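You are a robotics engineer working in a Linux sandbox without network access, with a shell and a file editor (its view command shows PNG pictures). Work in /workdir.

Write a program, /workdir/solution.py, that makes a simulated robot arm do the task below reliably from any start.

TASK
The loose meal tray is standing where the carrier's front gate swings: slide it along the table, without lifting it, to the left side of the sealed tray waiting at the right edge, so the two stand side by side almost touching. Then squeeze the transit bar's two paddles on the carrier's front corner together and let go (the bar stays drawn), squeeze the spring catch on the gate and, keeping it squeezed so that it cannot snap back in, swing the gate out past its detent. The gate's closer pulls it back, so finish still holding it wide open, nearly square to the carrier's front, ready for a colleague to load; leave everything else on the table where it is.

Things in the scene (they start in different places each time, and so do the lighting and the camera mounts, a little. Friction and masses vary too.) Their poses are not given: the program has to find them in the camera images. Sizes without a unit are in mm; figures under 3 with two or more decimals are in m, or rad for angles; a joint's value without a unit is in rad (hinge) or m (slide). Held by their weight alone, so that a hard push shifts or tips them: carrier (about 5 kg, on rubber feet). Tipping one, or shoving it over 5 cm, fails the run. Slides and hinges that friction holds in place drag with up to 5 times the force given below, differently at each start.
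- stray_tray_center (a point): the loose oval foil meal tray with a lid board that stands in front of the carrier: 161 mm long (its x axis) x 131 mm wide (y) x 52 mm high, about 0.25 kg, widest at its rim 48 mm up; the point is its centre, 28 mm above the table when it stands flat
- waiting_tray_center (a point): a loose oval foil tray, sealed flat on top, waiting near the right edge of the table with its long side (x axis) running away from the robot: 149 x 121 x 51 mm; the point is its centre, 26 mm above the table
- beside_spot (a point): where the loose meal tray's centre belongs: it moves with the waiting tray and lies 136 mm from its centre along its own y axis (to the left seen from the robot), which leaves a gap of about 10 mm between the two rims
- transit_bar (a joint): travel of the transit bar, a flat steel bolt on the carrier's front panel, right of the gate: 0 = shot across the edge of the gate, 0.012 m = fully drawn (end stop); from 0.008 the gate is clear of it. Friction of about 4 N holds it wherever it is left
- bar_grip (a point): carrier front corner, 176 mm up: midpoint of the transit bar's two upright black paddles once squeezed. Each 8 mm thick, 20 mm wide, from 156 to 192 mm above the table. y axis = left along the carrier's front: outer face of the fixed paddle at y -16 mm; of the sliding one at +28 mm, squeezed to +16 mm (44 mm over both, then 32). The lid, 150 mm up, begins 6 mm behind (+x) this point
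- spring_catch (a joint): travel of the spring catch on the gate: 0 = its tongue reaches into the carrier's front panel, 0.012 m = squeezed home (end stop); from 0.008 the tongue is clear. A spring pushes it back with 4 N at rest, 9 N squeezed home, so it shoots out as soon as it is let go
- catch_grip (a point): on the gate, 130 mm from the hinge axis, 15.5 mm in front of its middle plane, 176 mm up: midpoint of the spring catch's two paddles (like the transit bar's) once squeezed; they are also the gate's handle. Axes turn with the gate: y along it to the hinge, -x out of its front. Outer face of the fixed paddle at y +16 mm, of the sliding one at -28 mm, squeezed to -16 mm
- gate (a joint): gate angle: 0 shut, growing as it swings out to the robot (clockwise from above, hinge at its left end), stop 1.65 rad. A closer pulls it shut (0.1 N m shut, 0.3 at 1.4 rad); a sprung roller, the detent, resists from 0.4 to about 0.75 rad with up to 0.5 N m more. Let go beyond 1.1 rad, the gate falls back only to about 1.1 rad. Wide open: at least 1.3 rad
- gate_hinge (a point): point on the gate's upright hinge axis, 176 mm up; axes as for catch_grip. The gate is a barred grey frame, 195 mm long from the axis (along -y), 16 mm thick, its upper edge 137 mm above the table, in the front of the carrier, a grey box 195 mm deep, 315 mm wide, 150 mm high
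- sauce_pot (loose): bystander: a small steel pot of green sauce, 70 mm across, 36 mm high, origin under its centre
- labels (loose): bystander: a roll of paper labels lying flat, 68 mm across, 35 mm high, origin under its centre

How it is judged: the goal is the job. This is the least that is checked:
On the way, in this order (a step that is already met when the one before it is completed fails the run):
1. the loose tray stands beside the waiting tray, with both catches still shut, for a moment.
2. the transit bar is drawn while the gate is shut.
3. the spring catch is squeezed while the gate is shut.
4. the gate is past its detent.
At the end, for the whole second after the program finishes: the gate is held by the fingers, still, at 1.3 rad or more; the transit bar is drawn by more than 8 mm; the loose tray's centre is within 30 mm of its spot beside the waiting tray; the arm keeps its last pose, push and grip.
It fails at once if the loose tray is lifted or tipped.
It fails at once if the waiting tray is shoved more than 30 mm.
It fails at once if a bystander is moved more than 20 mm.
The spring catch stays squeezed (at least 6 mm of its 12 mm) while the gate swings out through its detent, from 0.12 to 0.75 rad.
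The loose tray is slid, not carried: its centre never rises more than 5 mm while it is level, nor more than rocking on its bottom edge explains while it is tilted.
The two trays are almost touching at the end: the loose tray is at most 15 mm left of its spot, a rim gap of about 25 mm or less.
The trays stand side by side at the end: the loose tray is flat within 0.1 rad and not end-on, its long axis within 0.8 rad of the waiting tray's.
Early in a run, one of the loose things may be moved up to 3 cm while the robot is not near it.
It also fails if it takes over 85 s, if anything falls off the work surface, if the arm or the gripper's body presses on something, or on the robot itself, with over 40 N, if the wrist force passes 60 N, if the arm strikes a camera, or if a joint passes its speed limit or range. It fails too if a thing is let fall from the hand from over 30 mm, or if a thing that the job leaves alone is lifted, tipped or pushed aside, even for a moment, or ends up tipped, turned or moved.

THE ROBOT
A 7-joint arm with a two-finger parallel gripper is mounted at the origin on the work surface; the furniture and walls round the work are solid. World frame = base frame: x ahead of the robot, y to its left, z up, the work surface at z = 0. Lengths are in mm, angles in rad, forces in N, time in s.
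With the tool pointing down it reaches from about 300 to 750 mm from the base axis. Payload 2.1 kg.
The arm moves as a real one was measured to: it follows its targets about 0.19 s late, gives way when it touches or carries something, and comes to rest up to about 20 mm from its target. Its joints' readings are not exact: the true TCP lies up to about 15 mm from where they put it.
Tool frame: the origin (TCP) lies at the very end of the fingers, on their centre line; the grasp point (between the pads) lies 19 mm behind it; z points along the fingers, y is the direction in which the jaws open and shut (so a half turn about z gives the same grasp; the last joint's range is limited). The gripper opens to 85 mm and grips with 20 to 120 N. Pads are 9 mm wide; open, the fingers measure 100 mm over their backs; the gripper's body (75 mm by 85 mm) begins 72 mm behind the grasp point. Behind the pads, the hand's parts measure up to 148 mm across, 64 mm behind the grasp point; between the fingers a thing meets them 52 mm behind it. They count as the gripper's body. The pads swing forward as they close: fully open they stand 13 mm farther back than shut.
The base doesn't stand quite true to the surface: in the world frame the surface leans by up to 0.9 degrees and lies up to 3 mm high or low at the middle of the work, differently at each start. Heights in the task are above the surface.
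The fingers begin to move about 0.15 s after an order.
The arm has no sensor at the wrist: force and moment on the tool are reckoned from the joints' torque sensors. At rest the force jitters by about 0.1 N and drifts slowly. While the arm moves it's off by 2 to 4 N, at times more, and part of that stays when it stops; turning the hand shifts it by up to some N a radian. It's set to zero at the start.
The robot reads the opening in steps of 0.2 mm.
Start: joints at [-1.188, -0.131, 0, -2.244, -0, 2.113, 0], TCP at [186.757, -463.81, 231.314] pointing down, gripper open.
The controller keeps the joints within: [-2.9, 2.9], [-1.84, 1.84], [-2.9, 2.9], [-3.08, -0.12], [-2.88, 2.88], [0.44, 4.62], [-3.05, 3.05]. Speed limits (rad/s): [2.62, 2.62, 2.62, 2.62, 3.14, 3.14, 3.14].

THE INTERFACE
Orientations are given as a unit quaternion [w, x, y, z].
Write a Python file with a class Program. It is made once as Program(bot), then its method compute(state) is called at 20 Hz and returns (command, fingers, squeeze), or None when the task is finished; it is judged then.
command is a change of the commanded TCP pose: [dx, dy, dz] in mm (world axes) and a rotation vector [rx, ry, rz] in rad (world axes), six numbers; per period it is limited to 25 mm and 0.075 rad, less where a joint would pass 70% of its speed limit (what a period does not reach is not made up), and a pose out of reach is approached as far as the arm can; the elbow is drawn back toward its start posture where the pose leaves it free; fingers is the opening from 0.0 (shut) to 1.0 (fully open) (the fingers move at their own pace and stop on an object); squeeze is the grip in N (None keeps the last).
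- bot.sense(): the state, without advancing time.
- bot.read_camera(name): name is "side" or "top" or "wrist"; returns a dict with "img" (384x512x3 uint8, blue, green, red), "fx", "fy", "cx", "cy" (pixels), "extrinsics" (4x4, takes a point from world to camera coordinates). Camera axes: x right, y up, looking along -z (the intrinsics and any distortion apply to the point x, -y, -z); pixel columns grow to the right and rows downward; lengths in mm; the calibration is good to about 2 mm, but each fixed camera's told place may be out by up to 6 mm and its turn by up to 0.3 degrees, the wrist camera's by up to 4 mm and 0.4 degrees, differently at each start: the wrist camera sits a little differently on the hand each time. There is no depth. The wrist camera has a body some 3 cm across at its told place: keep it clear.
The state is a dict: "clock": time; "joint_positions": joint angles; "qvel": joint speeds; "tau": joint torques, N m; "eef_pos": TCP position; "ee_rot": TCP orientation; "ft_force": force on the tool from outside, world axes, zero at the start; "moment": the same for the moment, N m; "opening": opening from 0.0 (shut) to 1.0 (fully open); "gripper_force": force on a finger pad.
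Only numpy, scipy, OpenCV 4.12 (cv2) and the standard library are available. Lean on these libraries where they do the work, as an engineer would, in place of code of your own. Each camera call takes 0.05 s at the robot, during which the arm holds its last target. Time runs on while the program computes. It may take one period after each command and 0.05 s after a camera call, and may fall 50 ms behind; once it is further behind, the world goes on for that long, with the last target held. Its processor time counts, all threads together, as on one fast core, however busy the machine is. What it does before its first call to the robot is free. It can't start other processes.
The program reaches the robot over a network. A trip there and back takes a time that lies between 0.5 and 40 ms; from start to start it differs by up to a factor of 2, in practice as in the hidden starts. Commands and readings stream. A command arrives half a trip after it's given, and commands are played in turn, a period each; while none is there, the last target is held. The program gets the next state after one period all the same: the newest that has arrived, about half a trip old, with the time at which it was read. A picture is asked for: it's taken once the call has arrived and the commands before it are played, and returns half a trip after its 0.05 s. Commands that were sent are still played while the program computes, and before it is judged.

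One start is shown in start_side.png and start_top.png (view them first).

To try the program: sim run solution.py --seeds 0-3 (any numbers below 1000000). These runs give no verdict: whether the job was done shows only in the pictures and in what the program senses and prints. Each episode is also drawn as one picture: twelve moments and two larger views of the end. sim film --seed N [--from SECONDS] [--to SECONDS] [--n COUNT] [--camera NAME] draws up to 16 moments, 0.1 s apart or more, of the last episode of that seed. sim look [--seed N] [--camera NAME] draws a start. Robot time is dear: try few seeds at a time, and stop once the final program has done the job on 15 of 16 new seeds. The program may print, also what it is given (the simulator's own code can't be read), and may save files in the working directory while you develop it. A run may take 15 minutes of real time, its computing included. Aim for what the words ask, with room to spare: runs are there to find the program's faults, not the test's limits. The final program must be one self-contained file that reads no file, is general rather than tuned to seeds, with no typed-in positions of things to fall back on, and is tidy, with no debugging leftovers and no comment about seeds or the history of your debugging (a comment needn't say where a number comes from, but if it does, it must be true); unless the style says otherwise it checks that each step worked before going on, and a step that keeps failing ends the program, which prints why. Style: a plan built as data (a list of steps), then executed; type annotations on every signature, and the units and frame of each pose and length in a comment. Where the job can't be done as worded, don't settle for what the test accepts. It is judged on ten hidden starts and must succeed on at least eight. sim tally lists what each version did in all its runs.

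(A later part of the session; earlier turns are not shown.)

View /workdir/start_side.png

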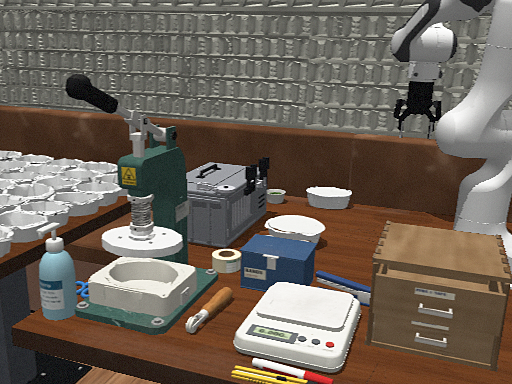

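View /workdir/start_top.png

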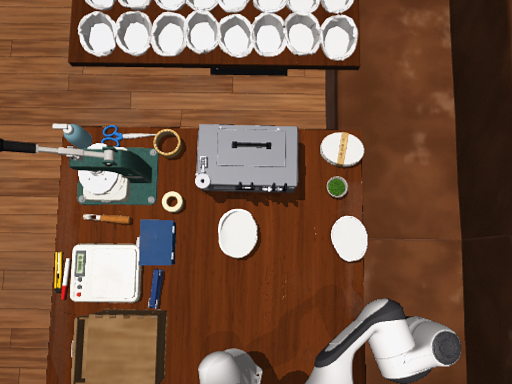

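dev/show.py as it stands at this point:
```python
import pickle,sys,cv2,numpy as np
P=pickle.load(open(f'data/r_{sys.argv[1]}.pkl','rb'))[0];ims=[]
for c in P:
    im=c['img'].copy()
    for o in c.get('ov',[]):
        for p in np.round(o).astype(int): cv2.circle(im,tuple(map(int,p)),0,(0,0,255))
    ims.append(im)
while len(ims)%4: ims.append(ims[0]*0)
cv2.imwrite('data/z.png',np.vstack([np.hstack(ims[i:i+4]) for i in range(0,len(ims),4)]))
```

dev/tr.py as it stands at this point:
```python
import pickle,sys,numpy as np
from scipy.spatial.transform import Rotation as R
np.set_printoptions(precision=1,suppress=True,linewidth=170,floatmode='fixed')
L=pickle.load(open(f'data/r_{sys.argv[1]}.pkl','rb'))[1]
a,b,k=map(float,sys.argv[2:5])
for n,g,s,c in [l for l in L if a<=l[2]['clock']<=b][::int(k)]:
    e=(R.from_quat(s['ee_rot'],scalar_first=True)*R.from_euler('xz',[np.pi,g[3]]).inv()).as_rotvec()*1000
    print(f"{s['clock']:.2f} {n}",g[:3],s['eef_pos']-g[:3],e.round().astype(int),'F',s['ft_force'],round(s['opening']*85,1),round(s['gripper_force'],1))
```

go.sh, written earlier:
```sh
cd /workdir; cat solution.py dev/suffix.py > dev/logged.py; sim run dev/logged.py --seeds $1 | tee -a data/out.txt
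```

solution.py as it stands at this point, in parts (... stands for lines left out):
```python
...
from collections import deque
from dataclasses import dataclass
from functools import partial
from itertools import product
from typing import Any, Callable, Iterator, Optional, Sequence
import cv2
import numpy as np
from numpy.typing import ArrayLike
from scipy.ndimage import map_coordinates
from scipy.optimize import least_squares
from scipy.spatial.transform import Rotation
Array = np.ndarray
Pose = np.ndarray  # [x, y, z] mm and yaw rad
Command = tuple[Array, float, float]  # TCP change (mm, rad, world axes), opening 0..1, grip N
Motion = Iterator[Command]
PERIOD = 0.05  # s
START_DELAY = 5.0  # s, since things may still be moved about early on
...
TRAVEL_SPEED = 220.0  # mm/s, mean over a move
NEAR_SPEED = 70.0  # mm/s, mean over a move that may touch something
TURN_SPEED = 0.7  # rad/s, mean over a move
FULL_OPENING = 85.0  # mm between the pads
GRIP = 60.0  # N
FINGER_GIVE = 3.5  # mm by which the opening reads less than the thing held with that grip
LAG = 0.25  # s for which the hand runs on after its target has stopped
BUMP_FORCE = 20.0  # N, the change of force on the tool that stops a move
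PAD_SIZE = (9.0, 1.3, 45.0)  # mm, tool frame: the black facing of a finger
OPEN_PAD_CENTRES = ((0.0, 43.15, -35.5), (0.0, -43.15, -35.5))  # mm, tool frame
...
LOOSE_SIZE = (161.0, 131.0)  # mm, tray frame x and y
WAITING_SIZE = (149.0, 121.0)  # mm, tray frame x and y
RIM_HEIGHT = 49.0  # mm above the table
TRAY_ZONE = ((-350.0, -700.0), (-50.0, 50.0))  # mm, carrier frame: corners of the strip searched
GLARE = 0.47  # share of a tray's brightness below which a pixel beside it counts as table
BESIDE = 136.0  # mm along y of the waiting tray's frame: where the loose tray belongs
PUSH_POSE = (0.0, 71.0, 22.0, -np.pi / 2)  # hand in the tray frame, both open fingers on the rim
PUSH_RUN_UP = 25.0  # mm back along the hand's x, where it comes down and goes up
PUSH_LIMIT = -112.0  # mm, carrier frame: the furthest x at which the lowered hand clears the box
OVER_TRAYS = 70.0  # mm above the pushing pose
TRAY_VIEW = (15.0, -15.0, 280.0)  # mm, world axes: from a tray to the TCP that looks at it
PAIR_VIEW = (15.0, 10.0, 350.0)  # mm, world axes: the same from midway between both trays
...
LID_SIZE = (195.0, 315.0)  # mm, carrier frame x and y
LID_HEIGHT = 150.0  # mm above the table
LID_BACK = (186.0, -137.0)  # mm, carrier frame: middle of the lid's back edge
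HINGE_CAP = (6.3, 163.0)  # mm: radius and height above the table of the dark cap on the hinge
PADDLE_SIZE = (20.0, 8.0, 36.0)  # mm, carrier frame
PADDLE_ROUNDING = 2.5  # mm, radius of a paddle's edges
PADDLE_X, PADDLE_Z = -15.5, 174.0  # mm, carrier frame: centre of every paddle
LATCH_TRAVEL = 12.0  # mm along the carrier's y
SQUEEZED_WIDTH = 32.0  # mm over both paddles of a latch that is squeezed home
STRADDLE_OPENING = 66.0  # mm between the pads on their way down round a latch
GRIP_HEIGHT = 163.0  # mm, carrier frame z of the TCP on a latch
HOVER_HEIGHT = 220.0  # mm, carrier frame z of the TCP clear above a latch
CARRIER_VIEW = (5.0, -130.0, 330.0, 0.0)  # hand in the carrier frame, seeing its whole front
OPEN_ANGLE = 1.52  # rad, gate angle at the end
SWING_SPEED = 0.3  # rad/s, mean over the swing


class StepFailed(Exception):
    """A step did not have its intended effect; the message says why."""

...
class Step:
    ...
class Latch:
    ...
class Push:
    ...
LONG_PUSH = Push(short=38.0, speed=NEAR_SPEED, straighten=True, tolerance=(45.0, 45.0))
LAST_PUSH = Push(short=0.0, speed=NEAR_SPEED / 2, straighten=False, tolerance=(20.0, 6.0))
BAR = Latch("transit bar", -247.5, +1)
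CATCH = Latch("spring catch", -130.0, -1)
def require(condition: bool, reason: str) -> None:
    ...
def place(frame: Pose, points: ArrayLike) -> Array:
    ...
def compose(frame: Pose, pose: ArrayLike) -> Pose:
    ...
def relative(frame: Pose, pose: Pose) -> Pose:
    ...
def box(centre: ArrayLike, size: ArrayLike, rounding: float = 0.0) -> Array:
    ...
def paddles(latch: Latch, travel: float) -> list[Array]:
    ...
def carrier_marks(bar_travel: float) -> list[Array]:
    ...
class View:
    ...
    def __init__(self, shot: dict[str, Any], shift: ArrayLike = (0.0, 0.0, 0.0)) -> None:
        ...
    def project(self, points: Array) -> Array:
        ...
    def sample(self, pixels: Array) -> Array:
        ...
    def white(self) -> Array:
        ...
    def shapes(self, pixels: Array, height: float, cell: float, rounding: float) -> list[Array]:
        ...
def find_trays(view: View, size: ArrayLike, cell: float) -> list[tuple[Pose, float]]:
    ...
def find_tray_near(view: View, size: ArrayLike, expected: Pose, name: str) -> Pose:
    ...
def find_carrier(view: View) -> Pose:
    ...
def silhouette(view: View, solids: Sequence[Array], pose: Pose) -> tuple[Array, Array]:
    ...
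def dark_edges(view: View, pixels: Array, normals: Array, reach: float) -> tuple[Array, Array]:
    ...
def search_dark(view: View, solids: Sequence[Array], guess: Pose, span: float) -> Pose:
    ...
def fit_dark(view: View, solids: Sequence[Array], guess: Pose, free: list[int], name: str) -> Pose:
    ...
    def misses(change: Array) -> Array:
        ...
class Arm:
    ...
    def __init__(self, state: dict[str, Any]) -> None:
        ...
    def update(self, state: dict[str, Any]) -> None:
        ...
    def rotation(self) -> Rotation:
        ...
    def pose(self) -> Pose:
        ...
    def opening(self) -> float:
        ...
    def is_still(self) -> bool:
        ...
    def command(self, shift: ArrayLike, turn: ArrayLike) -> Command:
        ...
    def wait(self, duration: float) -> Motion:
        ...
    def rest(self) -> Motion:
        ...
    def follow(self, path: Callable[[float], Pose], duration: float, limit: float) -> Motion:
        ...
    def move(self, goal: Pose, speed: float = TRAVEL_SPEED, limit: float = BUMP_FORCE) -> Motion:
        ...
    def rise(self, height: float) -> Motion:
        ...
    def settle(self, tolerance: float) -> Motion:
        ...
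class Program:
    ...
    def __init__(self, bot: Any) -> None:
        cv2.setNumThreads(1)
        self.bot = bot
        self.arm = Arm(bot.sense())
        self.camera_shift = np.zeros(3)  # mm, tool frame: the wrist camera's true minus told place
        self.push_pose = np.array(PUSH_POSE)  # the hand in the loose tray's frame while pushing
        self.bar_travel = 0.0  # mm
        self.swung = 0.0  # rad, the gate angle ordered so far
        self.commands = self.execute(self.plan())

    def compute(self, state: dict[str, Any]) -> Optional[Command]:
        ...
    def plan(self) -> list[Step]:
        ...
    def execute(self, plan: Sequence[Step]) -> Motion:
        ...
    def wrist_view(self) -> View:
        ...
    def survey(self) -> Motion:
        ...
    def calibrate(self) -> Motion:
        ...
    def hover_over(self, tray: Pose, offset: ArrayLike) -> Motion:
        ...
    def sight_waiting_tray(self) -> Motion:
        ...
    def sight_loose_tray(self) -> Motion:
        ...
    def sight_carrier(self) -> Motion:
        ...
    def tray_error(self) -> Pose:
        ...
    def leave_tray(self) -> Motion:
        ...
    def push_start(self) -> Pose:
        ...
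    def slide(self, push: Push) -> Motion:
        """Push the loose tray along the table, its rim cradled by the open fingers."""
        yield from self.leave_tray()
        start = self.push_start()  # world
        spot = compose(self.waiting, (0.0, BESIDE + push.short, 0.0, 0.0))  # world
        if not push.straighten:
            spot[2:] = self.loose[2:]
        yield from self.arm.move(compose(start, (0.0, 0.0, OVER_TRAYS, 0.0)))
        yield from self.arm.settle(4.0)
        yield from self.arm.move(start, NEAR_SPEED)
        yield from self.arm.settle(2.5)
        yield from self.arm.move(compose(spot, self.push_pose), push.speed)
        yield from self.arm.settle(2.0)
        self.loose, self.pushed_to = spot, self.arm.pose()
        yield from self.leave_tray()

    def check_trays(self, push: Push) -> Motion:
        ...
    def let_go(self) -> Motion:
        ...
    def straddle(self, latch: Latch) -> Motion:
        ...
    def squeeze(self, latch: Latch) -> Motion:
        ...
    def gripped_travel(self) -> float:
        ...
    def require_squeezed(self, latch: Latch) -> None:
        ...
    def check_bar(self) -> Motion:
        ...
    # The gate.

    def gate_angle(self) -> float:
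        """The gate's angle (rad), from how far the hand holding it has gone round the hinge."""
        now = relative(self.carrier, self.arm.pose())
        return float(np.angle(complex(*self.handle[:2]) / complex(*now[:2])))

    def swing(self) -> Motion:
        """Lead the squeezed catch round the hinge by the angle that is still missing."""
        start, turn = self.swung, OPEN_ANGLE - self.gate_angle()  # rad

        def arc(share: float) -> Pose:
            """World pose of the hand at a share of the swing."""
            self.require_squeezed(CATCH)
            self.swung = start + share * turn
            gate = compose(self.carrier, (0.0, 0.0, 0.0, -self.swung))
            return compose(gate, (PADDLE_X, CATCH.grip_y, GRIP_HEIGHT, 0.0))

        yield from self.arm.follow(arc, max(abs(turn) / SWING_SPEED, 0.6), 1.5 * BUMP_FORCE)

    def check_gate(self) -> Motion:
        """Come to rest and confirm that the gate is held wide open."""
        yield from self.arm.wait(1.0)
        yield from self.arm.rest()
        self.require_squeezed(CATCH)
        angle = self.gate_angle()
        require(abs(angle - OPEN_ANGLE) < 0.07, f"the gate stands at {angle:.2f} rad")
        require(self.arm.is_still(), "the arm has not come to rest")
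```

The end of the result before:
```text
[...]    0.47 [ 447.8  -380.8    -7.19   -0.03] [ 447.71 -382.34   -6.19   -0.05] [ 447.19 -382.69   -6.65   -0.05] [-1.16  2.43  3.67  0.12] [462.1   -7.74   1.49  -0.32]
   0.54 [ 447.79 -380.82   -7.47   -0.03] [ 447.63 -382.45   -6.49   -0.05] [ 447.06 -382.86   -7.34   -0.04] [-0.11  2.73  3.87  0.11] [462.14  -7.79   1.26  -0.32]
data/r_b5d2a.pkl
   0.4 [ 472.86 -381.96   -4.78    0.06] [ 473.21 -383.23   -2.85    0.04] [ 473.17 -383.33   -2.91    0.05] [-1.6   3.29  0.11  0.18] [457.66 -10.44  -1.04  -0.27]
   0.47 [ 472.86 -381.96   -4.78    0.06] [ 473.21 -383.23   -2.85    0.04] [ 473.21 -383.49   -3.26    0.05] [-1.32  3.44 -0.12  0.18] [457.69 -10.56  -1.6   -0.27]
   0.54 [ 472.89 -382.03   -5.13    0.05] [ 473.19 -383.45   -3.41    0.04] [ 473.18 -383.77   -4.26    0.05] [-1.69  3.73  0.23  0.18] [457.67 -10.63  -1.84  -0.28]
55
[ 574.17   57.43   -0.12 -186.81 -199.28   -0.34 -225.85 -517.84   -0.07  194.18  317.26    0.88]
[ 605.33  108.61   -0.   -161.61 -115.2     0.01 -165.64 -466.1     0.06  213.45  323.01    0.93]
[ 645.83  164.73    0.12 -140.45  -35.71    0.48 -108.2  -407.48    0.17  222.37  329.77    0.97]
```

```bash
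cd /workdir; python3 - <<'E'
s=open('solution.py').read()
def rep(a,b):
    global s
    assert s.count(a)==1,(a,s.count(a)); s=s.replace(a,b)
i=s.index("    def swing(");j=s.index("    def check_gate(")
s=s[:i]+'''    def swing(self) -> Motion:
        """Ease off to where the gate stands, then lead the squeezed catch round the hinge."""
        start = self.gate_angle()  # rad
        turn = OPEN_ANGLE - start  # rad

        def arc(share: float) -> Pose:
            """World pose of the hand at a share of the swing."""
            gate = compose(self.carrier, (0.0, 0.0, 0.0, -(start + share * turn)))
            return compose(gate, (PADDLE_X, CATCH.grip_y, GRIP_HEIGHT, 0.0))

        yield from self.arm.move(arc(0.0), NEAR_SPEED, 2 * BUMP_FORCE)
        for command in self.arm.follow(arc, max(turn / SWING_SPEED, 0.5), BUMP_FORCE):
            yield command
            self.require_squeezed(CATCH)

'''+s[j:]
rep("        self.swung = 0.0  # rad, the gate angle ordered so far\n","")
rep("OPEN_ANGLE = 1.52  # rad, gate angle at the end","OPEN_ANGLE = 1.54  # rad, gate angle aimed for")
rep("OPEN_ANGLE) < 0.07","OPEN_ANGLE) < 0.12")
rep("        spot = compose(self.waiting","        spot = compose(self.waiting") 
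open('solution.py','w').write(s)
E
awk 'length>100' solution.py; sed -n '335,700p' solution.py; sim run solution.py --seeds 1000-1003 | tee data/final.txt
```

```text
    return pose


# ------------------------------------------------------------------------------------ motion


class Arm:
    """Turns hand poses into the robot's stream of pose changes, fingers always pointing down."""

    def __init__(self, state: dict[str, Any]) -> None:
        self.state = state
        self.goal = self.pose()  # where the hand is meant to be, world
        self.jaws = FULL_OPENING  # mm, the ordered opening
        self.velocity = np.zeros(3)  # mm/s of the TCP, world axes
        self.trail = deque([state["eef_pos"]], maxlen=5)  # mm, world: the latest TCP readings

    def update(self, state: dict[str, Any]) -> None:
        """Take in the newest reading."""
        elapsed = state["clock"] - self.state["clock"]
        if elapsed > 0.0:
            self.velocity = (state["eef_pos"] - self.state["eef_pos"]) / elapsed
        self.state = state
        self.trail.append(state["eef_pos"])

    def rotation(self) -> Rotation:
        """Orientation of the tool frame in the world, as read."""
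        return Rotation.from_quat(self.state["ee_rot"], scalar_first=True)

    def pose(self) -> Pose:
        """World pose of the hand, as read."""
        x_axis = self.rotation().apply([1.0, 0.0, 0.0])
        return np.r_[self.state["eef_pos"], np.arctan2(x_axis[1], x_axis[0])]

    def opening(self) -> float:
        """Distance between the pads (mm), as read."""
        return self.state["opening"] * FULL_OPENING

    def is_still(self) -> bool:
        """Whether the TCP has kept within 0.3 mm over its latest readings."""
        return bool(np.ptp(self.trail, axis=0).max() < 0.3)

    def command(self, shift: ArrayLike, turn: ArrayLike) -> Command:
        """One period's order: a shift (mm) and a rotation vector (rad), in world axes."""
        return np.r_[shift, turn], self.jaws / FULL_OPENING, GRIP

    def wait(self, duration: float) -> Motion:
        """Hold the present target for `duration` s."""
        for _ in range(round(duration / PERIOD)):
            yield self.command(np.zeros(3), np.zeros(3))

    def rest(self) -> Motion:
        """Wait, for up to 1.5 s, until the arm has caught up with its target."""
        yield from self.wait(0.3)
        for _ in range(24):
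            if self.is_still():
                return
            yield from self.wait(PERIOD)

    def follow(self, path: Callable[[float], Pose], duration: float, limit: float) -> Motion:
        """Run smoothly through the world poses path(0..1); stop at a force change of `limit` N."""
        resting = np.array(self.state["ft_force"])
        for phase in np.linspace(0.0, np.pi, round(duration / PERIOD) + 1)[1:]:
            force = np.linalg.norm(self.state["ft_force"] - resting)
            require(force < limit, f"the hand met a resistance of {force:.0f} N")
            goal = path((1.0 - np.cos(phase)) / 2)
            change, self.goal = goal - self.goal, goal
            yield self.command(change[:3], (0.0, 0.0, change[3]))

    def move(self, goal: Pose, speed: float = TRAVEL_SPEED, limit: float = BUMP_FORCE) -> Motion:
        """Move in a straight line to a world pose at a mean `speed` in mm/s."""
        start, change = self.goal, goal - self.goal
        duration = max(np.linalg.norm(change[:3]) / speed, abs(change[3]) / TURN_SPEED, 0.5)
        yield from self.follow(lambda share: start + share * change, duration, limit)

    def rise(self, height: float) -> Motion:
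        """Go straight up to world z = `height` mm, unless already that high."""
        if self.goal[2] < height - 1.0:
            goal = np.r_[self.goal[:2], height, self.goal[3]]
            yield from self.move(goal, 1.5 * NEAR_SPEED, 2 * BUMP_FORCE)

    def settle(self, tolerance: float) -> Motion:
        """Trim the target against sag and friction, aiming for `tolerance` mm from the goal."""
        yield from self.wait(0.35)
        wanted = Rotation.from_euler("xz", [np.pi, self.goal[3]])
        for _ in range(30):
            shift = self.goal[:3] - self.state["eef_pos"] - LAG * self.velocity  # mm, world axes
            turn = (wanted * self.rotation().inv()).as_rotvec()  # rad, world axes
            miss = np.linalg.norm(shift)
            if miss < tolerance and np.linalg.norm(turn) < 0.012:
                break
            yield self.command(np.clip(0.14 * shift, -0.8, 0.8), 0.1 * turn)
        require(miss < tolerance + 3.0, f"the hand stays {miss:.0f} mm from its goal")


# ----------------------------------------------------------------------------------- the job


class Program:
    """Builds the plan and plays it, one command per call."""

    carrier: Pose  # world
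    loose: Pose  # world, the loose tray
    waiting: Pose  # world, the waiting tray
    pushed_to: Pose  # world, the hand at the end of its last push
    handle: Pose  # carrier frame, the hand holding the latch it squeezed last

    def __init__(self, bot: Any) -> None:
        cv2.setNumThreads(1)
        self.bot = bot
        self.arm = Arm(bot.sense())
        self.camera_shift = np.zeros(3)  # mm, tool frame: the wrist camera's true minus told place
        self.push_pose = np.array(PUSH_POSE)  # the hand in the loose tray's frame while pushing
        self.bar_travel = 0.0  # mm
        self.commands = self.execute(self.plan())

    def compute(self, state: dict[str, Any]) -> Optional[Command]:
        """The next command, or None once the plan has ended."""
        self.arm.update(state)
        return next(self.commands, None)

    def plan(self) -> list[Step]:
        """The job, step by step."""
        return [
            Step("let the scene settle", [partial(self.arm.wait, START_DELAY)]),
            Step("survey the table", [self.survey]),
            Step("find the waiting tray", [self.sight_waiting_tray]),
            Step("calibrate the wrist camera", [self.calibrate]),
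            Step("find the loose tray", [self.sight_loose_tray]),
            Step(
                "slide the loose tray across",
                [partial(self.slide, LONG_PUSH), partial(self.check_trays, LONG_PUSH)],
            ),
            Step(
                "close the gap between the trays",
                [partial(self.slide, LAST_PUSH), partial(self.check_trays, LAST_PUSH)],
            ),
            Step("find the carrier's front", [self.sight_carrier]),
            Step(
                "draw the transit bar",
                [partial(self.straddle, BAR), partial(self.squeeze, BAR), self.check_bar],
            ),
            Step(
                "squeeze the spring catch",
                [partial(self.straddle, CATCH), partial(self.squeeze, CATCH)],
            ),
            Step("swing the gate open and hold it", [self.swing, self.check_gate]),
        ]

    def execute(self, plan: Sequence[Step]) -> Motion:
        """Run the steps in order; one that keeps failing ends the program."""
        for step in plan:
            for attempt in range(1, step.tries + 1):
                try:
                    for stage in step.stages:
                        yield from stage()
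                    break
                except StepFailed as failure:
                    if attempt == step.tries:
                        print(f"Stopped, could not {step.name}: {failure}.")
                        return
                    print(f"Trying again to {step.name}: {failure}.")
                    yield from self.arm.rest()
        x, y, _, yaw = self.tray_error()
        print(
            f"Done: tray {x:+.0f} mm ahead and {y:+.0f} mm left of its spot, turned {yaw:+.2f} rad;"
            f" bar drawn {self.bar_travel:.1f} mm; gate held at {self.gate_angle():.2f} rad."
        )

    # Looking.

    def wrist_view(self) -> View:
        """A picture from the wrist camera, with its mounting error taken out."""
        return View(self.bot.read_camera("wrist"), self.arm.rotation().apply(self.camera_shift))

    def survey(self) -> Motion:
        """Find the carrier and both trays roughly, from above."""
        yield from self.arm.wait(PERIOD)
        view = View(self.bot.read_camera("top"))
        self.carrier = find_carrier(view)
        trays = []
        for tray, _ in find_trays(view, np.mean([LOOSE_SIZE, WAITING_SIZE], axis=0), cell=3.0):
            where = relative(self.carrier, tray)[:2]  # mm, carrier frame
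            if np.all((TRAY_ZONE[0] < where) & (where < TRAY_ZONE[1])):
                trays.append(tray)
        require(len(trays) == 2, f"{len(trays)} trays are seen before the carrier instead of 2")
        self.waiting, self.loose = sorted(trays, key=lambda tray: tray[1])

    def calibrate(self) -> Motion:
        """Find the wrist camera's place on the hand from where it sees the open finger pads."""
        yield from self.arm.wait(PERIOD)
        view = View(self.bot.read_camera("wrist"))
        tool = self.arm.rotation()
        pads = [tool.apply(box(centre, PAD_SIZE)) for centre in OPEN_PAD_CENTRES]  # mm from TCP
        told = np.r_[self.arm.pose()[:3], 0.0]  # the TCP with world axes
        seen = fit_dark(view, pads, search_dark(view, pads, told, 8.0), [0, 1, 2], "finger pads")
        shift = tool.inv().apply((told - seen)[:3])  # mm, tool frame
        require(np.linalg.norm(shift) < 12.0, "the finger pads appear far from their place")
        self.camera_shift = shift

    def hover_over(self, tray: Pose, offset: ArrayLike) -> Motion:
        """Bring the TCP to rest at an `offset` (mm, world axes) from a world pose."""
        yield from self.arm.move(np.r_[tray[:3] + offset, PUSH_POSE[3]])
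        yield from self.arm.rest()

    def sight_waiting_tray(self) -> Motion:
        """Measure the waiting tray from close by."""
        yield from self.hover_over(self.waiting, TRAY_VIEW)
        self.waiting = find_tray_near(self.wrist_view(), WAITING_SIZE, self.waiting, "waiting")

    def sight_loose_tray(self) -> Motion:
        """Measure the loose tray from close by."""
        yield from self.hover_over(self.loose, TRAY_VIEW)
        self.loose = find_tray_near(self.wrist_view(), LOOSE_SIZE, self.loose, "loose")

    def sight_carrier(self) -> Motion:
        """Measure the carrier's pose from its paddles and its hinge."""
        yield from self.arm.move(compose(self.carrier, CARRIER_VIEW))
        yield from self.arm.rest()
        view, marks = self.wrist_view(), carrier_marks(self.bar_travel)
        rough = search_dark(view, marks, self.carrier, 55.0)
        self.carrier = fit_dark(view, marks, rough, [0, 1, 2, 3], "paddles and hinge")

    # The tray.

    def tray_error(self) -> Pose:
        """Pose of the loose tray relative to its spot, along the waiting tray's axes."""
        return relative(self.waiting, self.loose) - (0.0, BESIDE, 0.0, 0.0)

    def leave_tray(self) -> Motion:
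        """Back the fingers off the rim and lift them clear, if they are down."""
        clear = self.loose[2] + PUSH_POSE[2] + OVER_TRAYS  # mm, world z
        if self.arm.goal[2] < clear - 1.0:
            back = compose(self.arm.goal, (-PUSH_RUN_UP, 0.0, 0.0, 0.0))
            yield from self.arm.move(back, NEAR_SPEED, 2 * BUMP_FORCE)
            yield from self.arm.rise(clear)

    def push_start(self) -> Pose:
        """World pose of the hand behind the loose tray, swivelled round it to clear the carrier."""
        for swivel in np.arange(0.0, 0.6, 0.03):  # rad
            touching = compose(self.loose + (0.0, 0.0, 0.0, swivel), self.push_pose)
            start = compose(touching, (-PUSH_RUN_UP, 0.0, 0.0, 0.0))
            if relative(self.carrier, start)[0] < PUSH_LIMIT:
                return start
        raise StepFailed("there is no room for the hand between the tray and the carrier")

    def slide(self, push: Push) -> Motion:
        """Push the loose tray along the table, its rim cradled by the open fingers."""
        yield from self.leave_tray()
        start = self.push_start()  # world
        spot = compose(self.waiting, (0.0, BESIDE + push.short, 0.0, 0.0))  # world
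        if not push.straighten:
            spot[2:] = self.loose[2:]
        yield from self.arm.move(compose(start, (0.0, 0.0, OVER_TRAYS, 0.0)))
        yield from self.arm.settle(4.0)
        yield from self.arm.move(start, NEAR_SPEED)
        yield from self.arm.settle(2.5)
        yield from self.arm.move(compose(spot, self.push_pose), push.speed)
        yield from self.arm.settle(2.0)
        self.loose, self.pushed_to = spot, self.arm.pose()
        yield from self.leave_tray()

    def check_trays(self, push: Push) -> Motion:
        """Measure both trays in one picture, and learn how the loose one sat in the fingers."""
        yield from self.hover_over((self.loose + self.waiting) / 2, PAIR_VIEW)
        view = self.wrist_view()
        self.loose = find_tray_near(view, LOOSE_SIZE, self.loose, "loose")
        self.waiting = find_tray_near(view, WAITING_SIZE, self.waiting, "waiting")
        self.push_pose = relative(self.loose, self.pushed_to)
        self.push_pose[2] = PUSH_POSE[2]
        x, y, _, yaw = self.tray_error() - (0.0, push.short, 0.0, 0.0)
        require(
            abs(x) < push.tolerance[0] and y < push.tolerance[1] and abs(yaw) < 0.5,
            f"the tray is {x:.0f} mm ahead and {y:.0f} mm left of its place, turned {yaw:.2f} rad",
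        )

    # The latches.

    def let_go(self) -> Motion:
        """Open the fingers enough to pass the paddles and lift them clear."""
        self.arm.jaws = STRADDLE_OPENING
        if self.arm.opening() < STRADDLE_OPENING - 3.0:
            yield from self.arm.wait(0.7)
            require(self.arm.opening() > STRADDLE_OPENING - 10.0, "the fingers do not open")
        yield from self.arm.rise(self.carrier[2] + HOVER_HEIGHT)

    def straddle(self, latch: Latch) -> Motion:
        """Take a close look at a latch, then lower a finger on either side of its paddles."""
        travel = self.bar_travel if latch is BAR else 0.0  # mm
        middle = latch.grip_y + latch.side * (LATCH_TRAVEL - travel) / 2  # mm, carrier frame y
        yield from self.let_go()
        yield from self.arm.move(compose(self.carrier, (PADDLE_X, middle, HOVER_HEIGHT, 0.0)))
        yield from self.arm.settle(2.0)
        yield from self.arm.rest()
        view, marks = self.wrist_view(), carrier_marks(self.bar_travel)
        rough = search_dark(view, marks, self.carrier, 15.0)
        self.carrier = fit_dark(view, marks, rough, [0, 1, 2], latch.name)
        yield from self.arm.move(compose(self.carrier, (PADDLE_X, middle, HOVER_HEIGHT - 15, 0.0)))
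        grip = compose(self.carrier, (PADDLE_X, middle, GRIP_HEIGHT, 0.0))  # world
        yield from self.arm.move(grip, NEAR_SPEED / 2)
        yield from self.arm.settle(1.2)

    def squeeze(self, latch: Latch) -> Motion:
        """Close on the paddles, going along with the sliding one, and check they are home."""
        self.arm.jaws = SQUEEZED_WIDTH + LATCH_TRAVEL + 3.0
        yield from self.arm.wait(0.4)
        self.arm.jaws = 0.0
        yield from self.arm.move(compose(self.carrier, (PADDLE_X, latch.grip_y, GRIP_HEIGHT, 0.0)))
        yield from self.arm.wait(0.3)
        yield from self.arm.rest()
        self.handle = relative(self.carrier, self.arm.pose())
        if latch is BAR:
            self.bar_travel = float(np.clip(self.gripped_travel(), 0.0, LATCH_TRAVEL))
        self.require_squeezed(latch)

    def gripped_travel(self) -> float:
        """Travel (mm) of the latch between the fingers, going by their opening."""
        return SQUEEZED_WIDTH + LATCH_TRAVEL - FINGER_GIVE - self.arm.opening()

    def require_squeezed(self, latch: Latch) -> None:
        """Fail unless the fingers hold both paddles squeezed home."""
        require(
            abs(self.gripped_travel() - LATCH_TRAVEL) < 3.0,
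            f"the fingers are {self.arm.opening():.1f} mm apart on the {latch.name}",
        )

    def check_bar(self) -> Motion:
        """Let go of the transit bar and see that it stays drawn."""
        yield from self.let_go()
        yield from self.arm.rest()
        view = self.wrist_view()
        fixed, sliding = (
            fit_dark(view, [paddle], self.carrier, [0, 1], "drawn transit bar")
            for paddle in paddles(BAR, LATCH_TRAVEL)
        )
        self.bar_travel = LATCH_TRAVEL - relative(fixed, sliding)[1]
        require(self.bar_travel > 9.5, f"the bar is drawn by only {self.bar_travel:.1f} mm")

    # The gate.

    def gate_angle(self) -> float:
        """The gate's angle (rad), from how far the hand holding it has gone round the hinge."""
        now = relative(self.carrier, self.arm.pose())
        return float(np.angle(complex(*self.handle[:2]) / complex(*now[:2])))

    def swing(self) -> Motion:
        """Ease off to where the gate stands, then lead the squeezed catch round the hinge."""
        start = self.gate_angle()  # rad
        turn = OPEN_ANGLE - start  # rad

        def arc(share: float) -> Pose:
            """World pose of the hand at a share of the swing."""
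            gate = compose(self.carrier, (0.0, 0.0, 0.0, -(start + share * turn)))
            return compose(gate, (PADDLE_X, CATCH.grip_y, GRIP_HEIGHT, 0.0))

        yield from self.arm.move(arc(0.0), NEAR_SPEED, 2 * BUMP_FORCE)
        for command in self.arm.follow(arc, max(turn / SWING_SPEED, 0.5), BUMP_FORCE):
            yield command
            self.require_squeezed(CATCH)

    def check_gate(self) -> Motion:
        """Come to rest and confirm that the gate is held wide open."""
        yield from self.arm.wait(1.0)
        yield from self.arm.rest()
        self.require_squeezed(CATCH)
        angle = self.gate_angle()
        require(abs(angle - OPEN_ANGLE) < 0.12, f"the gate stands at {angle:.2f} rad")
seed 1000: ran (59.63 s)
  peaks (forces smoothed over 0.04 s; joint_speed as a share of its limit): {'wrist_N': 10.66, 'joint_speed': 0.33}
  printed:
    Done: tray +2 mm ahead and -1 mm left of its spot, turned +0.01 rad; bar drawn 11.2 mm; gate held at 1.51 rad.
seed 1001: ran (60.23 s)
  peaks (forces smoothed over 0.04 s; joint_speed as a share of its limit): {'wrist_N': 11.6, 'joint_speed': 0.34}
  printed:
    Done: tray -1 mm ahead and +3 mm left of its spot, turned +0.11 rad; bar drawn 11.3 mm; gate held at 1.50 rad.
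seed 1002: ran (60.43 s)
  peaks (forces smoothed over 0.04 s; joint_speed as a share of its limit): {'wrist_N': 12.43, 'joint_speed': 0.32}
  printed:
    Done: tray -2 mm ahead and -1 mm left of its spot, turned +0.20 rad; bar drawn 11.3 mm; gate held at 1.50 rad.
seed 1003: ran (54.97 s)
  peaks (forces smoothed over 0.04 s; joint_speed as a share of its limit): {'wrist_N': 2.57, 'joint_speed': 0.32}
  printed:
    Trying again to close the gap between the trays: the tray is -5 mm ahead and 8 mm left of its place, turned -0.00 rad.
    Trying again to close the gap between the trays: the loose tray is not where it was expected.
    Stopped, could not close the gap between the trays: the loose tray is not where it was expected.
seed 1000 drawn, picture: /workdir/pics/film_16_1000.png
seed 1001 drawn, picture: /workdir/pics/film_16_1001.png
seed 1002 drawn, picture: /workdir/pics/film_16_1002.png
seed 1003 drawn, picture: /workdir/pics/film_16_1003.png
4 run
```

```bash
cd /workdir; bash dev/go.sh 1003 | tee /tmp/o; h=$(awk '/ log /{print $2}' /tmp/o); python3 dev/show.py $h; python3 dev/tr.py $h 17 20 4;python3 dev/tr.py $h 25 42 4
```

View /workdir/data/z.png

```text
seed 1003: ran (55.21 s)
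  peaks (forces smoothed over 0.04 s; joint_speed as a share of its limit): {'wrist_N': 2.57, 'joint_speed': 0.32}
  printed:
    5.0 wait dF=0.7 err [ 0. -0.  0.  0.] open 85.0 F [-0.05  0.42 -0.32]
    5.0 survey dF=0.0 [590.01  85.44   0.     0.07] [455.96   9.72   0.     0.13] [ 470.39 -354.47    0.     -0.01]
    7.3 sight_waiting_tray dF=2.9 [ 470.39 -378.25   -4.29   -0.01]
        fit finger pads [ 483.02 -371.06  276.89    0.  ] d [0.53 0.06 0.92 0.  ] 96%
    7.5 calibrate dF=0.0 [-2.33 -0.28  0.93]
    10.6 sight_loose_tray dF=2.9 [463.79  -4.39   1.18   0.14]
    19.7 slide dF=4.6 err [  6.66  -3.02 -32.82   0.02] open 85.0 F [0.21 0.93 0.19]
        chk True the tray is -3 mm ahead and -3 mm left of its place, turned 0.01 rad
    22.1 check_trays dF=2.3 [ 473.61 -207.2    -2.19   -0.02] [ 470.41 -378.59   -5.71   -0.03] [-1.59 73.78 22.   -1.56]
    30.7 slide dF=3.8 err [  5.58  -6.56 -31.93   0.02] open 85.0 F [-0.72 -0.04 -0.15]
        chk False the tray is -5 mm ahead and 8 mm left of its place, turned -0.00 rad
    Trying again to close the gap between the trays: the tray is -5 mm ahead and 8 mm left of its place, turned -0.00 rad.
    40.9 slide dF=5.2 err [  6.05  -8.92 -32.59   0.02] open 85.0 F [0.35 0.85 0.33]
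        chk False the loose tray is not where it was expected
    Trying again to close the gap between the trays: the loose tray is not where it was expected.
    51.2 slide dF=3.2 err [  5.56  -9.66 -31.95   0.03] open 85.0 F [ 0.47 -0.24 -0.43]
        chk False the loose tray is not where it was expected
    Stopped, could not close the gap between the trays: the loose tray is not where it was expected.
    log 1d1af
seed 1003 drawn, picture: /workdir/pics/film_17_1003.png
1 run
17.02 slide [ 472.3 -120.1   18.0] [-1.4 23.7  3.6] [-14 -17   0] F [-1.6  2.8  2.3] 85.0 0.9
17.22 slide [ 473.2 -128.4   17.8] [-0.2 19.0  3.3] [-15 -19  -3] F [-0.6  2.9  2.9] 85.0 0.9
17.42 slide [ 473.6 -132.7   17.7] [ 1.0 13.8  2.9] [-16 -21  -7] F [-0.4  4.0  2.2] 85.0 0.9
17.62 slide [ 473.7 -133.3   17.7] [2.0 8.4 2.6] [-16 -23 -10] F [-0.6  3.0  2.9] 85.0 0.9
17.82 slide [ 473.7 -133.3   17.7] [2.4 6.4 2.3] [-17 -23 -12] F [-1.0  2.6  3.8] 85.0 0.9
18.02 slide [ 473.7 -133.3   17.7] [2.4 6.2 2.2] [-17 -23 -13] F [-0.9  2.5  3.9] 85.0 0.9
18.22 slide [ 473.7 -133.3   17.7] [1.9 4.4 2.0] [-16 -20 -10] F [-0.2  4.0  2.9] 85.0 0.7
18.42 slide [ 473.7 -133.3   17.7] [0.6 0.5 0.5] [-13 -12  -5] F [0.3 2.7 2.5] 85.0 0.6
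18.62 slide [ 473.7 -130.9   17.7] [ 0.0 -2.3 -0.6] [-7 -3 -2] F [-0.0  2.1  1.4] 85.0 0.2
18.82 slide [ 473.9 -116.9   17.7] [ -0.2 -15.6  -1.4] [-5  1 -1] F [0.2 0.2 1.9] 85.0 0.0
19.02 slide [ 474.0 -108.3   17.7] [  1.5 -16.5  -1.8] [-1  1 13] F [-0.7 -0.2  0.4] 85.0 0.0
19.22 slide [ 474.0 -108.3   32.8] [  4.0  -6.0 -16.9] [ 3  0 21] F [0.2 0.3 1.0] 85.0 0.0
19.42 slide [ 474.0 -108.3   65.1] [  3.3  -3.2 -47.9] [ 5  6 22] F [ 0.7 -0.9 -2.0] 85.0 0.0
19.62 slide [ 474.0 -108.3   86.7] [  4.9  -3.0 -48.7] [ 8 10 20] F [-0.4  1.6 -1.6] 85.0 0.0
19.82 check_trays [ 474.4 -113.1   94.9] [  7.2   2.0 -24.7] [ 8  4 19] F [0.1 0.5 1.4] 85.0 0.0
25.00 slide [ 474.3 -108.4   70.7] [-0.2  0.1 18.5] [ 2  0 -2] F [ 0.3  0.8 -0.7] 85.0 0.0
25.20 slide [ 474.3 -108.4   49.3] [-2.6  0.3 34.1] [-1 -6 -2] F [1.4 1.0 2.3] 85.0 0.0
25.40 slide [ 474.3 -108.4   30.1] [-4.7  0.6 36.6] [-2 -9 -2] F [-0.4 -1.0  0.9] 85.0 0.0
25.60 slide [ 474.3 -108.4   20.2] [-5.7  0.8 24.6] [-1 -7 -3] F [0.4 0.0 2.1] 85.0 0.0
25.80 slide [ 474.3 -108.4   19.8] [-6.5  1.0  8.9] [ 0 -4 -3] F [0.2 1.2 1.4] 85.0 0.0
26.00 slide [ 474.3 -108.4   19.8] [-6.8  1.1  4.5] [ 0 -3 -3] F [0.1 0.5 1.5] 85.0 0.0
26.20 slide [ 474.3 -108.4   19.8] [-6.5  1.1  4.6] [-1 -4 -3] F [0.2 0.5 1.7] 85.0 0.0
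26.40 slide [ 474.3 -108.4   19.8] [-6.2  1.1  4.6] [-1 -5 -2] F [-0.4  1.2  1.1] 85.0 0.0
26.60 slide [ 474.3 -108.5   19.8] [-4.4  1.0  3.4] [-1 -4 -2] F [-1.2  0.4  1.4] 85.0 0.0
26.80 slide [ 474.3 -111.4   19.8] [-2.1  3.3  1.2] [-1 -3 -2] F [-0.2  1.1  1.2] 85.0 0.0
27.00 slide [ 474.4 -117.8   19.8] [-1.3  8.0  0.1] [-1 -2 -4] F [-0.9  0.8  1.0] 85.0 0.0
27.20 slide [ 474.6 -126.8   19.8] [-0.8 12.7  0.3] [ -3  -3 -11] F [ 0.3  2.3 -0.4] 85.0 0.0
27.40 slide [ 474.7 -137.3   19.8] [-0.2 16.7  0.5] [ -6  -5 -20] F [-0.6  0.7  2.4] 85.0 0.0
27.60 slide [ 474.9 -148.0   19.8] [ 0.4 18.1  0.5] [ -9  -6 -20] F [0.4 1.5 1.4] 85.0 0.0
27.80 slide [ 475.0 -157.5   19.8] [ 0.8 17.1  0.3] [-11  -8 -19] F [-0.1  3.3  0.4] 85.0 0.4
28.00 slide [ 475.2 -164.6   19.8] [ 1.3 14.6  0.3] [-13 -10 -18] F [0.4 3.9 0.2] 85.0 0.4
28.20 slide [ 475.2 -168.4   19.8] [ 1.8 10.0  0.2] [-14 -12 -17] F [-1.4  1.9  1.3] 85.0 0.5
28.40 slide [ 475.2 -168.9   19.8] [2.4 5.4 0.1] [-15 -14 -17] F [0.1 3.2 1.5] 85.0 0.5
28.60 slide [ 475.2 -168.9   19.8] [2.7 4.1 0.0] [-15 -14 -17] F [0.0 3.1 1.2] 85.0 0.6
28.80 slide [ 475.2 -168.9   19.8] [2.7 4.1 0.0] [-15 -14 -17] F [0.1 3.1 1.6] 85.0 0.5
29.00 slide [ 475.2 -168.9   19.8] [2.5 3.0 0.0] [-15 -14 -12] F [-0.5  3.8  1.3] 85.0 0.6
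29.20 slide [ 475.2 -168.9   19.8] [ 1.7 -0.4 -0.0] [-15 -12  -5] F [-0.1  2.0  0.1] 85.0 0.6
29.40 slide [ 475.2 -168.9   19.8] [ 0.9 -1.8 -0.0] [-13  -6   1] F [0.6 2.3 0.8] 85.0 0.4
29.60 slide [ 475.3 -166.5   19.8] [ 0.3 -3.8 -0.4] [-10  -2   2] F [0.4 1.9 1.2] 85.0 0.1
29.80 slide [ 475.5 -152.5   19.8] [ -0.3 -17.3  -0.8] [-7  1  3] F [0.2 0.8 0.8] 85.0 0.0
30.00 slide [ 475.6 -143.9   19.8] [  1.5 -19.3  -0.9] [-4  1 14] F [-0.9 -0.7  0.0] 85.0 0.0
30.20 slide [ 475.6 -143.9   34.9] [  4.5  -8.8 -16.3] [-1  1 24] F [ 0.1 -0.4 -0.1] 85.0 0.0
30.40 slide [ 475.6 -143.9   67.2] [  3.9  -5.6 -47.3] [ 1  5 26] F [0.4 0.6 0.1] 85.0 0.0
30.60 slide [ 475.6 -143.9   88.8] [  4.2  -6.0 -48.0] [ 2 10 25] F [ 0.6  1.7 -1.2] 85.0 0.0
30.80 check_trays [ 476.0 -148.6   97.5] [  5.8  -2.2 -24.2] [-1  4 24] F [-1.0  0.9 -0.3] 85.0 0.0
31.00 check_trays [ 477.5 -168.5  130.0] [  3.5  17.6 -41.5] [-2  2 21] F [-0.1  2.0 -0.3] 85.0 0.0
31.20 check_trays [ 479.9 -199.8  181.2] [  0.9  39.5 -75.6] [-1 10  5] F [ 0.3  2.4 -1.3] 85.0 0.0
31.40 check_trays [ 482.7 -235.9  240.2] [  1.3  46.7 -90.9] [-2 11 -5] F [ 0.4  2.3 -1.3] 85.0 0.0
31.60 check_trays [ 485.3 -269.1  294.4] [  0.3  42.9 -84.1] [-3  5 -9] F [ 0.4  1.9 -0.7] 85.0 0.0
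31.80 check_trays [ 487.1 -292.3  332.4] [ -1.5  31.9 -61.9] [ -5   0 -10] F [ 1.2  0.3 -0.4] 85.0 0.0
32.00 check_trays [ 487.7 -300.6  346.1] [ -4.1  15.4 -27.5] [-8 -4 -8] F [1.4 0.9 0.3] 85.0 0.0
32.20 check_trays [ 487.7 -300.6  346.1] [-2.7  2.0 -4.4] [-10  -3  -6] F [-0.8  1.4 -0.0] 85.0 0.0
32.40 check_trays [ 487.7 -300.6  346.1] [ 0.2 -0.8 -4.8] [-8  4 -4] F [-0.3  1.7  0.9] 85.0 0.0
32.60 check_trays [ 487.7 -300.6  346.1] [ 1.3 -1.5 -7.6] [-6  8 -4] F [-0.2 -0.5  0.8] 85.0 0.0
32.80 check_trays [ 487.7 -300.6  346.1] [ 1.5 -1.6 -7.1] [-6  8 -4] F [ 0.4 -0.6  1.1] 85.0 0.0
33.00 check_trays [ 487.7 -300.6  346.1] [ 1.6 -1.6 -6.8] [-6  8 -4] F [-0.7 -0.6  1.0] 85.0 0.0
33.28 check_trays [ 487.7 -300.6  346.1] [ 1.6 -1.6 -6.8] [-6  8 -4] F [-0.9 -1.0  1.1] 85.0 0.0
33.48 slide [ 487.6 -298.8  342.8] [ 1.8 -3.4 -3.6] [-6  8 -3] F [-0.8 -0.9  0.9] 85.0 0.0
33.68 slide [ 486.5 -284.8  317.8] [  3.1 -17.0  21.2] [-5  8 -1] F [-1.2 -0.9  1.7] 85.0 0.0
33.88 slide [ 484.6 -259.4  272.4] [  4.6 -34.7  54.9] [ 3 20 12] F [ 0.8 -0.4  3.7] 85.0 0.0
34.08 slide [ 482.2 -227.2  214.9] [  9.8 -49.5  72.2] [ 8 26 25] F [ 0.2 -0.8  2.0] 85.0 0.0
34.28 slide [ 479.7 -194.3  156.1] [ 12.1 -52.5  74.0] [11 30 29] F [ 0.9 -0.0  1.3] 85.0 0.0
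34.48 slide [ 477.7 -166.7  106.8] [  9.1 -43.3  65.1] [10 29 31] F [-0.1  0.8  1.5] 85.0 0.0
34.68 slide [ 476.4 -149.5   76.1] [  4.3 -28.1  43.7] [11 27 30] F [-0.3  1.6  1.7] 85.0 0.0
34.88 slide [ 476.1 -145.4   68.8] [  0.2 -10.4  13.2] [14 26 26] F [0.5 0.5 0.4] 85.0 0.0
35.08 slide [ 476.1 -145.4   68.8] [-1.3 -2.3 -2.8] [15 26 23] F [0.3 0.4 1.3] 85.0 0.0
35.28 slide [ 476.1 -145.4   68.8] [-0.4 -2.4 -3.2] [15 24 22] F [-0.4 -0.6  0.7] 85.0 0.0
35.48 slide [ 476.1 -145.4   68.8] [ 0.6 -2.6 -3.0] [14 20 19] F [-0.2  0.2  1.1] 85.0 0.0
35.68 slide [ 476.1 -145.4   68.8] [ 2.8 -1.4 -2.9] [11 13 11] F [-0.1 -0.2  0.7] 85.0 0.0
35.88 slide [ 476.1 -145.4   68.8] [ 2.3  0.6 -3.7] [9 8 5] F [1.4 0.3 1.7] 85.0 0.0
36.08 slide [ 476.1 -145.4   62.2] [0.3 0.0 4.9] [7 3 0] F [1.5 0.3 0.2] 85.0 0.0
36.28 slide [ 476.1 -145.4   44.7] [-0.6 -0.7 22.5] [ 4 -1 -2] F [ 0.4  0.3 -0.1] 85.0 0.0
36.48 slide [ 476.1 -145.4   23.0] [-3.2  0.3 36.5] [ 3 -7 -3] F [0.8 0.1 2.0] 85.0 0.0
36.68 slide [ 476.1 -145.4    5.5] [-5.0  1.4 35.1] [ 4 -8 -4] F [0.4 0.0 2.1] 85.0 0.0
36.88 slide [ 476.1 -145.4   -1.2] [-6.1  1.9 20.3] [ 6 -7 -5] F [0.7 0.7 2.0] 85.0 0.0
37.08 slide [ 476.1 -145.4   -1.2] [-7.5  2.4  6.8] [ 8 -4 -6] F [0.4 1.4 1.7] 85.0 0.0
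37.28 slide [ 476.1 -145.4   -1.2] [-7.6  2.5  4.8] [ 7 -5 -6] F [-0.4  1.1  2.3] 85.0 0.0
37.48 slide [ 476.1 -145.4   -1.2] [-7.3  2.4  4.8] [ 6 -5 -5] F [0.3 0.6 2.0] 85.0 0.0
37.68 slide [ 476.1 -145.4   -1.2] [-5.9  2.0  5.0] [ 5 -6 -5] F [0.4 0.7 1.9] 85.0 0.0
37.88 slide [ 476.2 -146.3   -1.2] [-3.4  2.3  3.0] [ 4 -5 -4] F [0.1 0.6 0.4] 85.0 0.0
38.08 slide [ 476.9 -153.1   -1.2] [-2.8  8.3  0.4] [ 3 -3 -3] F [1.1 0.9 1.2] 85.0 0.0
38.28 slide [ 478.2 -163.7   -1.2] [-2.7 15.0  0.0] [ 1 -4 -8] F [0.4 1.4 1.4] 85.0 0.0
38.48 slide [ 479.3 -173.7   -1.2] [-1.5 17.1  0.5] [ -3  -7 -19] F [0.0 1.9 1.6] 85.0 0.0
38.68 slide [ 479.9 -178.9   -1.2] [ 0.1 12.4  0.4] [ -7 -11 -23] F [-0.7  1.1  0.6] 85.0 0.0
38.88 slide [ 479.9 -179.1   -1.2] [ 1.2  5.4 -0.1] [ -8 -13 -24] F [-0.3  2.6  2.4] 85.0 0.5
39.08 slide [ 479.9 -179.1   -1.2] [ 1.8  4.4 -0.1] [ -9 -14 -24] F [0.3 3.1 1.8] 85.0 0.5
39.28 slide [ 479.9 -179.1   -1.2] [ 1.8  4.4 -0.1] [ -9 -14 -24] F [0.5 3.1 1.6] 85.0 0.5
39.48 slide [ 479.9 -179.1   -1.2] [ 1.9  3.3 -0.1] [ -9 -14 -16] F [-0.9  2.2  1.1] 85.0 0.5
39.68 slide [ 479.9 -179.1   -1.2] [ 1.3  1.1 -0.1] [ -8 -10  -8] F [-1.4  4.1  2.3] 85.0 0.8
39.88 slide [ 480.0 -174.0   -1.2] [ 0.7 -4.5 -0.3] [-6 -6 -1] F [0.8 3.5 1.3] 85.0 0.7
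40.08 slide [ 480.2 -159.3   -1.2] [  0.3 -19.0  -0.4] [-5 -4  0] F [0.6 2.4 0.8] 85.0 0.3
40.28 slide [ 480.3 -154.1   -0.1] [  1.9 -18.9  -1.8] [-3 -3 10] F [ 0.2 -0.7  0.7] 85.0 0.0
40.48 slide [ 480.3 -154.1   21.4] [  4.7  -9.6 -23.6] [-2 -3 23] F [ 1.1 -1.0 -0.5] 85.0 0.0
40.68 slide [ 480.3 -154.1   53.7] [  4.1  -7.8 -52.1] [ 0  2 24] F [ 1.2  0.2 -1.4] 85.0 0.0
40.88 slide [ 480.3 -154.1   68.8] [  5.4  -8.6 -41.2] [-1  4 24] F [0.7 0.1 0.9] 85.0 0.0
41.08 check_trays [ 480.8 -161.6   81.9] [  6.6  -2.1 -24.2] [-4 -2 24] F [-0.5  0.9  0.7] 85.0 0.0
41.28 check_trays [ 482.1 -182.3  118.5] [  4.3  18.2 -48.9] [-4 -1 20] F [ 0.5  1.2 -0.2] 85.0 0.0
41.48 check_trays [ 484.0 -212.3  171.4] [  2.5  35.9 -80.3] [-4  6  5] F [-0.6  1.6 -2.5] 85.0 0.0
41.68 check_trays [ 486.1 -245.7  230.0] [  3.0  39.6 -91.0] [-6  5 -1] F [-0.1  2.1 -0.5] 85.0 0.0
41.88 check_trays [ 488.0 -275.7  282.9] [  1.9  35.2 -82.3] [-9  0 -4] F [ 0.2  1.3 -0.0] 85.0 0.0
```

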